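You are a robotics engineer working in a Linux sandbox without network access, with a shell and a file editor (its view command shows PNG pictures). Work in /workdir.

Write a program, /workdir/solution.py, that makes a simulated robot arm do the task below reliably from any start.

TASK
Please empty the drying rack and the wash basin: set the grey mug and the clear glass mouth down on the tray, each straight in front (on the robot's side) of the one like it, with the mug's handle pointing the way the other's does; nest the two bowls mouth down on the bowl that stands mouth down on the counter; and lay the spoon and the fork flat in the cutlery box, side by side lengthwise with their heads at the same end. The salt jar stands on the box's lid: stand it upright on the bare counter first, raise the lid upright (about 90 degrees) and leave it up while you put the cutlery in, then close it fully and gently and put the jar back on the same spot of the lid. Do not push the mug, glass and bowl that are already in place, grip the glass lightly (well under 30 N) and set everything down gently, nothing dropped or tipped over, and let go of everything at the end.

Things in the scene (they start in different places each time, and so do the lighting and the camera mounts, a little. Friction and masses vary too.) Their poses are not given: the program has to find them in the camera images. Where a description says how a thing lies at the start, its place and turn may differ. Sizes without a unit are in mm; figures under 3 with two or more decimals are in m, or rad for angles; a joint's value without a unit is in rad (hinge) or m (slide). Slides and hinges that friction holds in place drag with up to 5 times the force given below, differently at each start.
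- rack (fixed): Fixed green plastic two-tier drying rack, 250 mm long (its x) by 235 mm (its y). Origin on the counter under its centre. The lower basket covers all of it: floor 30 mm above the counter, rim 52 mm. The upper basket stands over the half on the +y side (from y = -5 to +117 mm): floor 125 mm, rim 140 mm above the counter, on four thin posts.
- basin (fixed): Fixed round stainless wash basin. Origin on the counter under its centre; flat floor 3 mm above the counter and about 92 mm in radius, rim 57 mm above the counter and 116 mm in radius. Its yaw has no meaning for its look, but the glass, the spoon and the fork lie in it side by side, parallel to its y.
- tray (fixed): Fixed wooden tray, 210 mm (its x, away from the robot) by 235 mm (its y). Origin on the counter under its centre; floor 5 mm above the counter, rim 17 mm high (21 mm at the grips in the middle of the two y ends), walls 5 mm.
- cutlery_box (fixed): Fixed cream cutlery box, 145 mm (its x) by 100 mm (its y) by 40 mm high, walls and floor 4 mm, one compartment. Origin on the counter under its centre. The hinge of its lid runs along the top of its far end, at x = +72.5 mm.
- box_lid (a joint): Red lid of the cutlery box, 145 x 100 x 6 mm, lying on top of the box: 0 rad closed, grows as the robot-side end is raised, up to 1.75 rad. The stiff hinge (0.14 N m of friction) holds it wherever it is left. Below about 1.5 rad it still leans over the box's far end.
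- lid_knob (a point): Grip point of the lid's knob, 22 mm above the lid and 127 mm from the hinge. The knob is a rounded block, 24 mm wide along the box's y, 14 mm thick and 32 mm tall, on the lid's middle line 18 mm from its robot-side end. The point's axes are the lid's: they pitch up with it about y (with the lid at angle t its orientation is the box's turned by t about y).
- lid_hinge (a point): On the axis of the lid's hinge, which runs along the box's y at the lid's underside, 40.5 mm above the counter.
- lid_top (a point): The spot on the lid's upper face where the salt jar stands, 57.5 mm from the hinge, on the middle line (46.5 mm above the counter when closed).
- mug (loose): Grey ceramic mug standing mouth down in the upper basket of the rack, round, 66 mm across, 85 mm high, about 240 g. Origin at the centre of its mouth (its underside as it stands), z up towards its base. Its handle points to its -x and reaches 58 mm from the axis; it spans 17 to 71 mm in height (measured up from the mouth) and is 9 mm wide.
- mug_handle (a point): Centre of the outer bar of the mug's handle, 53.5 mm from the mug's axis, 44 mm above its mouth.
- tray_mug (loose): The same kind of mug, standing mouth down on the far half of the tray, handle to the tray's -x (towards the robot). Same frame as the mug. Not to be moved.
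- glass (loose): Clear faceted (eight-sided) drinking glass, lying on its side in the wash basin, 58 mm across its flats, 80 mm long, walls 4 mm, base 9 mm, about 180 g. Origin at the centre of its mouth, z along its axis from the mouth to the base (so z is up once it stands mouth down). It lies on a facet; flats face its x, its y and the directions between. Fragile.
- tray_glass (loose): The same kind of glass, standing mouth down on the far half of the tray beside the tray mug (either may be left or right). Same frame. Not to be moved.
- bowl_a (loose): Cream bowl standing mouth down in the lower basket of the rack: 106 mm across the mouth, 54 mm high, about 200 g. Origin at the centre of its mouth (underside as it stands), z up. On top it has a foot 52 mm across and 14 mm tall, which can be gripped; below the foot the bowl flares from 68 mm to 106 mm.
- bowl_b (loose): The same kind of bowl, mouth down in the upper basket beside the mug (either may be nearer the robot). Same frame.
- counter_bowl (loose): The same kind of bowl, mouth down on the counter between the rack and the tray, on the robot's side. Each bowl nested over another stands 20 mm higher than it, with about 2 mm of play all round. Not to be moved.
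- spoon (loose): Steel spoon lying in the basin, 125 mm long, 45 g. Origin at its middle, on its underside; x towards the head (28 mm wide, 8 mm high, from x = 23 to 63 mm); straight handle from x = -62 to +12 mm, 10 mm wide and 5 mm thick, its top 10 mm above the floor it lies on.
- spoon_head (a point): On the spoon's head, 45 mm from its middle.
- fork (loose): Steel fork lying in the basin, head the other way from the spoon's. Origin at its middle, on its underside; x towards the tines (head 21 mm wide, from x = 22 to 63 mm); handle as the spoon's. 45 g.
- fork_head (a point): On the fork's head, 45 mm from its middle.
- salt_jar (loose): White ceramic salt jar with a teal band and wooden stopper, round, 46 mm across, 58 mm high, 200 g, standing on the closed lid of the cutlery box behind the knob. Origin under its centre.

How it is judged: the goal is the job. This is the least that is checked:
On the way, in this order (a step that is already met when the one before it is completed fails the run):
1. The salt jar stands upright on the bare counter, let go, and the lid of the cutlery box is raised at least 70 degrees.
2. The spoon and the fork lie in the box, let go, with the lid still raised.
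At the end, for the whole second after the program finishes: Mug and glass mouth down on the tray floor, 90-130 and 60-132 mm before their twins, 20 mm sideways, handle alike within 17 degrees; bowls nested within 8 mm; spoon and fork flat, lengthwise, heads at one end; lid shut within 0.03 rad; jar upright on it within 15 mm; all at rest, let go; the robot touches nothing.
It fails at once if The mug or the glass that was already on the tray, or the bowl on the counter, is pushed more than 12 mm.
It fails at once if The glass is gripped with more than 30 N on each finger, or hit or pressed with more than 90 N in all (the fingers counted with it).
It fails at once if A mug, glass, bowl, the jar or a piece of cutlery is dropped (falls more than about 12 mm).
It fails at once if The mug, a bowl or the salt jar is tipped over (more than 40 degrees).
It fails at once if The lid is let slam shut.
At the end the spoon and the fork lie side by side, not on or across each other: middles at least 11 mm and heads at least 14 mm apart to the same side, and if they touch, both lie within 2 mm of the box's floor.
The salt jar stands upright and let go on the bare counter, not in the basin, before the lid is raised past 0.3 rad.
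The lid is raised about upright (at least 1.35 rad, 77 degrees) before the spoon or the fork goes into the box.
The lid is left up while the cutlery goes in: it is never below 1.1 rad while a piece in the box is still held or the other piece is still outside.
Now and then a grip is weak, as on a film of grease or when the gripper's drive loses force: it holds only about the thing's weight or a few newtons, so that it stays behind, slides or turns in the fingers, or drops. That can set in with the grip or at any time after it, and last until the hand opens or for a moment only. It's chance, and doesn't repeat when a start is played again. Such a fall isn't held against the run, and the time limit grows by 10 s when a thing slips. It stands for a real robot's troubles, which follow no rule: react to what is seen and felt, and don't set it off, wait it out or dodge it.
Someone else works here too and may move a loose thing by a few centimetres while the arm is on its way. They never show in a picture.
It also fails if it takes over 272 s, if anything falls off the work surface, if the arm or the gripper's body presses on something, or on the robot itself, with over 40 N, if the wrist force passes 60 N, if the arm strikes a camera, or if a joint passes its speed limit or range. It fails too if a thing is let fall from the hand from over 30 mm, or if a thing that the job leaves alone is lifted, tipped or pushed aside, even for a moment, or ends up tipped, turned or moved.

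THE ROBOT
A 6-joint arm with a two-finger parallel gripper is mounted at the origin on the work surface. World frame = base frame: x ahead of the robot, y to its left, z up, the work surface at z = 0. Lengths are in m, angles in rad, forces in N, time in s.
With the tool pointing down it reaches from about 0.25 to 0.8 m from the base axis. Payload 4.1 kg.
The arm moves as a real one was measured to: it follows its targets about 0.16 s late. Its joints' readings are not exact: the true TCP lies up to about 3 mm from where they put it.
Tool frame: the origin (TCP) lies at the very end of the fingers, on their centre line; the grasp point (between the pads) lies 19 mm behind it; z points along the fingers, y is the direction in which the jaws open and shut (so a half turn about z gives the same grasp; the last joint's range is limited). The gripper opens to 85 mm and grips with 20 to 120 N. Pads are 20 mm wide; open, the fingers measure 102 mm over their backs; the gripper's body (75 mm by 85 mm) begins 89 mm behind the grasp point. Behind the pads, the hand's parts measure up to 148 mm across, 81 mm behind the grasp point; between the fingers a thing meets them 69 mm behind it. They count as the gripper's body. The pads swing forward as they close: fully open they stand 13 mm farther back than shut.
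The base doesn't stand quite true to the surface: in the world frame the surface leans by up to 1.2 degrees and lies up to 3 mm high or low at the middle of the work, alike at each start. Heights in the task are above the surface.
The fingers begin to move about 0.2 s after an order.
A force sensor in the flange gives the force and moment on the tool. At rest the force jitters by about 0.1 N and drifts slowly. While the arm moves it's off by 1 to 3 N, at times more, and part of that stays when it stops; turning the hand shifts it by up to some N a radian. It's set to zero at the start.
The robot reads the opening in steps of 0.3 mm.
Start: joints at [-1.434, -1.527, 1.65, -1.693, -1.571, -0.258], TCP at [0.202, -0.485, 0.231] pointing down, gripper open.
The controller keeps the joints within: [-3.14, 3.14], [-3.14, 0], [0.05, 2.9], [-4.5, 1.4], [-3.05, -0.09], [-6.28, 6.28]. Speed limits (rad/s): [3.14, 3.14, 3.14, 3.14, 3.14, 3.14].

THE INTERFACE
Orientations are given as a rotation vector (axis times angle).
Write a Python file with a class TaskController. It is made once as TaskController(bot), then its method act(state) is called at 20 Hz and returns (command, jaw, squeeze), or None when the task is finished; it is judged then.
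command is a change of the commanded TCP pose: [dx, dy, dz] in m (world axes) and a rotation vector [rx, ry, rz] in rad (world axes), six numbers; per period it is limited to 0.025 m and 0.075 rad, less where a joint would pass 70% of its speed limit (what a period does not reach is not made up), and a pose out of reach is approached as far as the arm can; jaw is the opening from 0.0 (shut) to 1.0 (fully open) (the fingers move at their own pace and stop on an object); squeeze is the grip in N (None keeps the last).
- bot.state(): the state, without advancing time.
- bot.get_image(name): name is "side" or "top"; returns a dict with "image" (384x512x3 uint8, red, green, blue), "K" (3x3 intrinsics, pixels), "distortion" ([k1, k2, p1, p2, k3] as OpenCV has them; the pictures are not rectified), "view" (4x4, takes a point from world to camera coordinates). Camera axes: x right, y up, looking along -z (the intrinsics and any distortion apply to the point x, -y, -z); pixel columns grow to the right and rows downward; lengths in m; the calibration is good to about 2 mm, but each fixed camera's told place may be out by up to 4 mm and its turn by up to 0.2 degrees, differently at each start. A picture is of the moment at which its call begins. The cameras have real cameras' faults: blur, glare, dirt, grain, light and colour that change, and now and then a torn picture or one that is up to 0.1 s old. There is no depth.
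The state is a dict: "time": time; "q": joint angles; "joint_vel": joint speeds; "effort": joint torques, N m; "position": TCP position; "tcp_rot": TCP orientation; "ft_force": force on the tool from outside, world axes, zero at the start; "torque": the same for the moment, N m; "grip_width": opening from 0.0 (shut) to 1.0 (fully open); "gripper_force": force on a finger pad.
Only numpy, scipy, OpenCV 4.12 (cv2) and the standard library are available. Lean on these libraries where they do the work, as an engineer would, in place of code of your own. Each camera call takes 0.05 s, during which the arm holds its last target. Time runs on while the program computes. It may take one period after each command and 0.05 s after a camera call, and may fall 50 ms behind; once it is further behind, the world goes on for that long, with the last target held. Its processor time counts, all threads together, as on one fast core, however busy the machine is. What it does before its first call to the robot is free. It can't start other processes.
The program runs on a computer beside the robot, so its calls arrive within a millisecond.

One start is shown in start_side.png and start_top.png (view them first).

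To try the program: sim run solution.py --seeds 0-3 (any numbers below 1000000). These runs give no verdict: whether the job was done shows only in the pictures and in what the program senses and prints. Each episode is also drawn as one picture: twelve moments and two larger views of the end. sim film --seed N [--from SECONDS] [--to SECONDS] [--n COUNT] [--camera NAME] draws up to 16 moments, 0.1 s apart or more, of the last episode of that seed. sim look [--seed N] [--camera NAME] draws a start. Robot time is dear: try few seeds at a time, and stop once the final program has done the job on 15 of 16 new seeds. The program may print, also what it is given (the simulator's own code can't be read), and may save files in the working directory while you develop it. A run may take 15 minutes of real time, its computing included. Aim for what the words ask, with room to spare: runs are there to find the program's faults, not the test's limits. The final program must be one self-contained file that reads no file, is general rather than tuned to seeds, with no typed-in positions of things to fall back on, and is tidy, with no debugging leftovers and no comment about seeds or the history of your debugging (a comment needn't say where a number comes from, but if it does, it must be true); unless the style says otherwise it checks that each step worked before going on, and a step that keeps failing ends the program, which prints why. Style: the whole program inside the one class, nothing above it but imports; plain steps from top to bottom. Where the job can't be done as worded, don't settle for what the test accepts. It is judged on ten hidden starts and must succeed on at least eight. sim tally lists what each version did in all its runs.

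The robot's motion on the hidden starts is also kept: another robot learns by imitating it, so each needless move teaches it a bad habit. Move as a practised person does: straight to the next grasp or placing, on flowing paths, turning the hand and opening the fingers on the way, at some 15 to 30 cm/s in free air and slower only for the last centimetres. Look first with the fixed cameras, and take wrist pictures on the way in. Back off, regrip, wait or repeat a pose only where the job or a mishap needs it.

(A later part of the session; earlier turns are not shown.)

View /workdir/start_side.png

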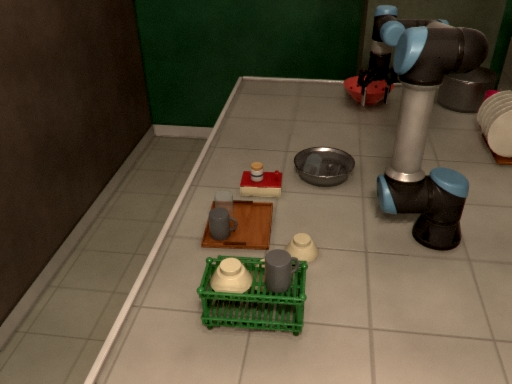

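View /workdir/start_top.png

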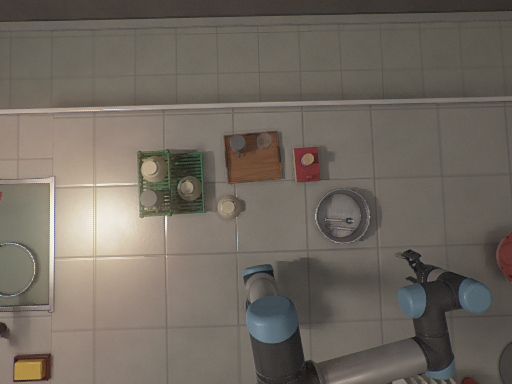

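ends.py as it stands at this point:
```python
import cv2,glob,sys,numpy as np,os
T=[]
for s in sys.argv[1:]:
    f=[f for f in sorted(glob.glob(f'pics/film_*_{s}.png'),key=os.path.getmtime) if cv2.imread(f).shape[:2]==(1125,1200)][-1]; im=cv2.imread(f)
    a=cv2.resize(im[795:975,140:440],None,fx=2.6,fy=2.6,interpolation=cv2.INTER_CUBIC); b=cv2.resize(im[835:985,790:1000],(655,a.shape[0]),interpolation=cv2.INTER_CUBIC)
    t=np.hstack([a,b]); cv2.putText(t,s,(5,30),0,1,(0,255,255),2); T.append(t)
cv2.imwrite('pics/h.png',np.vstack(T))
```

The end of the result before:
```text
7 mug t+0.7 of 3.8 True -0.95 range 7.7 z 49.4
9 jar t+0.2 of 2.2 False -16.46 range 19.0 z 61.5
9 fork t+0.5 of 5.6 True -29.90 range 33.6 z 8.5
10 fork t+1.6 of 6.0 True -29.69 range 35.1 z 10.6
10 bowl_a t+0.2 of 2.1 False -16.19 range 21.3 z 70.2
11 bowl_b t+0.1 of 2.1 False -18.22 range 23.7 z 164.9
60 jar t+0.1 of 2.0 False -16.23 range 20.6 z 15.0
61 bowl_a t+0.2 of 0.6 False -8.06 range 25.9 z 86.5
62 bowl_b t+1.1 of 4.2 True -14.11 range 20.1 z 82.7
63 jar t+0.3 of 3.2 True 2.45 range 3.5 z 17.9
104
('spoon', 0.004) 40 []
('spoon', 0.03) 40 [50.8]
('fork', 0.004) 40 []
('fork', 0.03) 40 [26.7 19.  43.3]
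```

```bash
cd /workdir && md5sum solution.py; sim run solution.py --seeds 600-603 | tee final.txt; python3 ends.py 600 601 602 603
```

View /workdir/pics/h.png

```text
0cb2826c0ae775b1611a9836ab95dafa  solution.py
seed 600: ran (77.48 s, 0.23 s of it while the program computed)
  peaks (forces smoothed over 0.04 s; joint_speed as a share of its limit): {'wrist_N': 13.81, 'joint_speed': 0.58}
  printed:
    55.1 s, trying to set the mug on the tray: the grip is weak.
    Done.
seed 601: ran (74.71 s, 0.31 s of it while the program computed)
  peaks (forces smoothed over 0.04 s; joint_speed as a share of its limit): {'wrist_N': 16.36, 'joint_speed': 0.55}
  printed:
    Done.
seed 602: ran (74.96 s, 0.36 s of it while the program computed)
  peaks (forces smoothed over 0.04 s; joint_speed as a share of its limit): {'wrist_N': 17.95, 'joint_speed': 0.59}
  printed:
    Done.
seed 603: ran (74.58 s, 0.23 s of it while the program computed)
  peaks (forces smoothed over 0.04 s; joint_speed as a share of its limit): {'wrist_N': 19.08, 'joint_speed': 0.54}
  printed:
    Done.
seed 600 drawn, picture: /workdir/pics/film_195_600.png
seed 601 drawn, picture: /workdir/pics/film_195_601.png
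seed 602 drawn, picture: /workdir/pics/film_195_602.png
seed 603 drawn, picture: /workdir/pics/film_195_603.png
4 run
```

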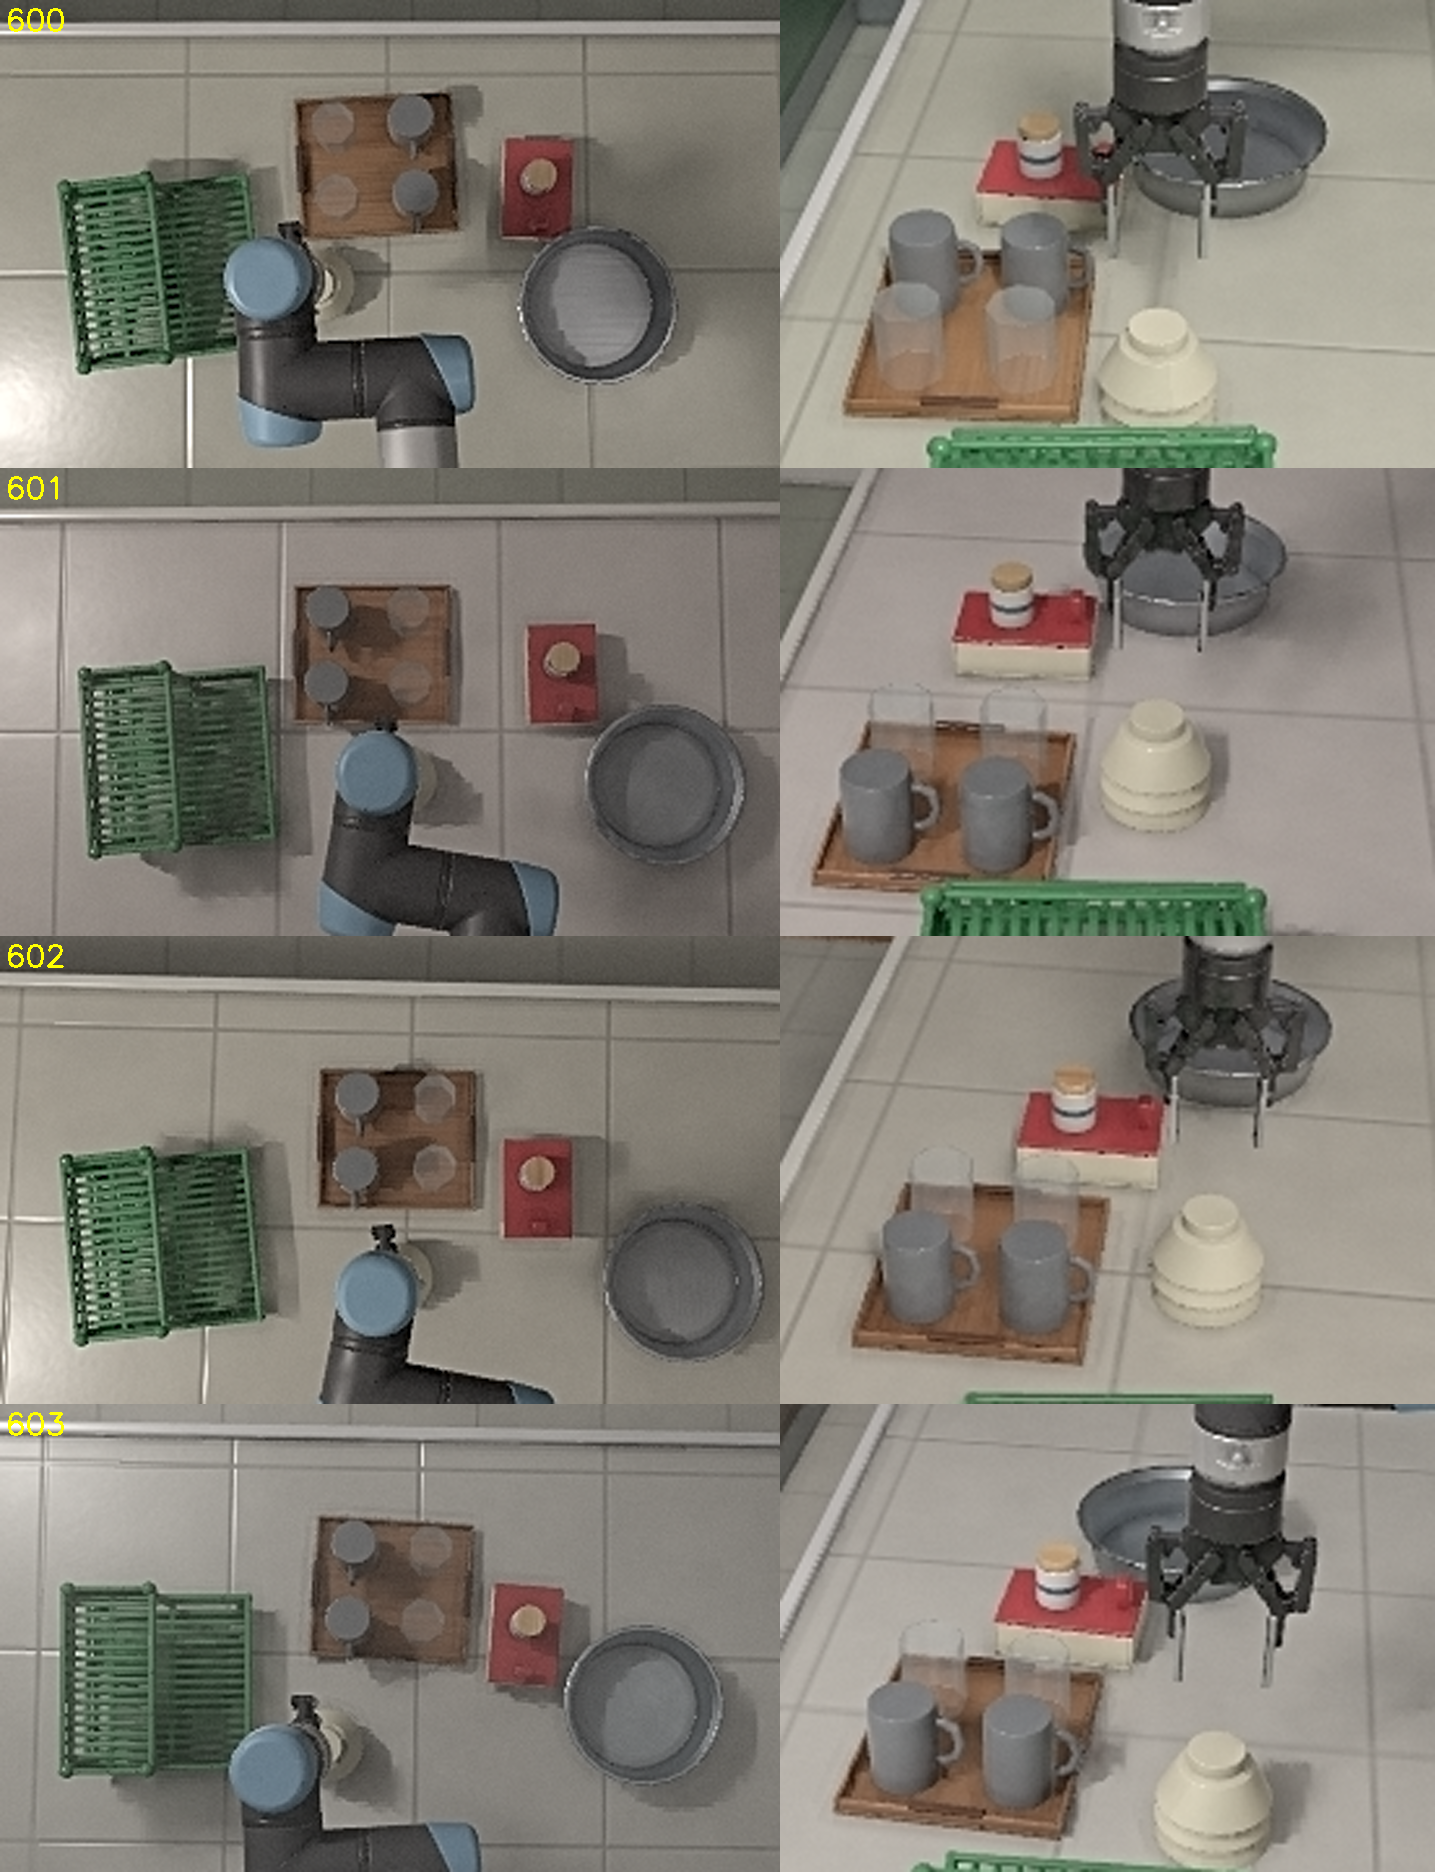

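```bash
cd /workdir && sim run solution.py --seeds 604-607 | tee -a final.txt; python3 ends.py 604 605 606 607
```

View /workdir/pics/h.png

```text
seed 604: ran (75.66 s, 0.36 s of it while the program computed)
  peaks (forces smoothed over 0.04 s; joint_speed as a share of its limit): {'wrist_N': 16.61, 'joint_speed': 0.6}
  printed:
    Done.
seed 605: ran (79.6 s, 0.35 s of it while the program computed)
  peaks (forces smoothed over 0.04 s; joint_speed as a share of its limit): {'wrist_N': 15.73, 'joint_speed': 0.6}
  printed:
    34.9 s, trying to lay the fork in the box: the grip is weak.
    It has slipped out.
    Done.
seed 606: ran (76.47 s, 0.37 s of it while the program computed)
  peaks (forces smoothed over 0.04 s; joint_speed as a share of its limit): {'wrist_N': 16.86, 'joint_speed': 0.6}
  printed:
    Done.
seed 607: ran (77.71 s, 0.41 s of it while the program computed)
  peaks (forces smoothed over 0.04 s; joint_speed as a share of its limit): {'wrist_N': 17.03, 'joint_speed': 0.58}
  printed:
    Done.
seed 604 drawn, picture: /workdir/pics/film_199_604.png
seed 605 drawn, picture: /workdir/pics/film_199_605.png
seed 606 drawn, picture: /workdir/pics/film_199_606.png
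seed 607 drawn, picture: /workdir/pics/film_199_607.png
4 run
```

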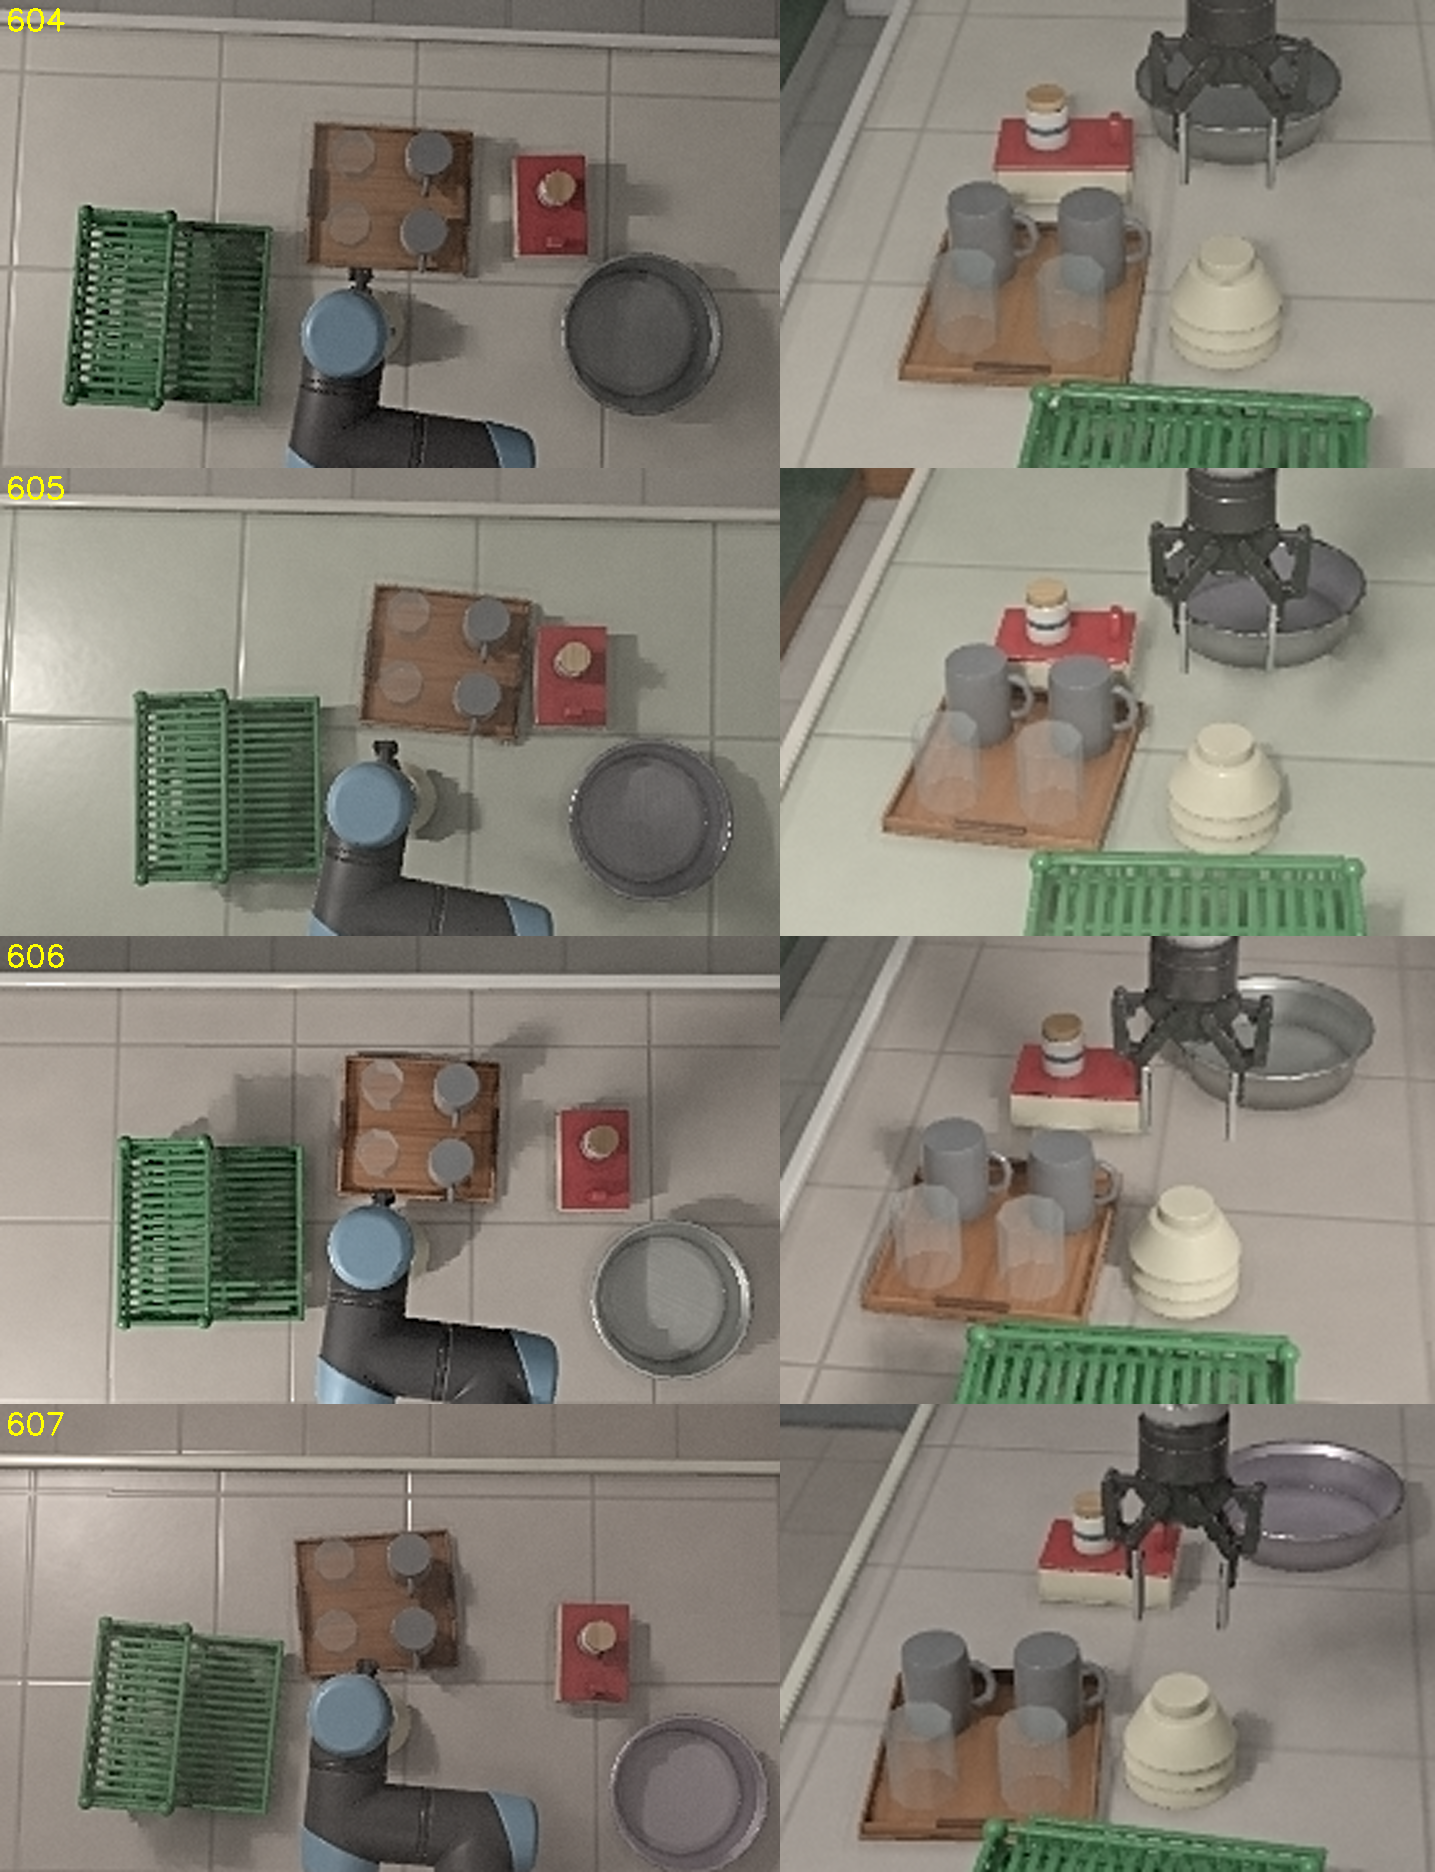

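```bash
cd /workdir && sim run solution.py --seeds 608-611 | tee -a final.txt; python3 ends.py 608 609 610 611
```

View /workdir/pics/h.png

```text
seed 608: ran (75.31 s, 0.56 s of it while the program computed)
  peaks (forces smoothed over 0.04 s; joint_speed as a share of its limit): {'wrist_N': 14.58, 'joint_speed': 0.6}
  printed:
    Done.
seed 609: ran (75.82 s, 0.57 s of it while the program computed)
  peaks (forces smoothed over 0.04 s; joint_speed as a share of its limit): {'wrist_N': 19.66, 'joint_speed': 0.59}
  printed:
    Done.
seed 610: ran (80.22 s, 0.32 s of it while the program computed)
  peaks (forces smoothed over 0.04 s; joint_speed as a share of its limit): {'wrist_N': 14.06, 'joint_speed': 0.59}
  printed:
    62.0 s, trying to set the mug on the tray: it has shifted in the fingers.
    Done.
seed 611: ran (76.01 s, 0.31 s of it while the program computed)
  peaks (forces smoothed over 0.04 s; joint_speed as a share of its limit): {'wrist_N': 14.39, 'joint_speed': 0.57}
  printed:
    Done.
seed 608 drawn, picture: /workdir/pics/film_203_608.png
seed 609 drawn, picture: /workdir/pics/film_203_609.png
seed 610 drawn, picture: /workdir/pics/film_203_610.png
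seed 611 drawn, picture: /workdir/pics/film_203_611.png
4 run
```

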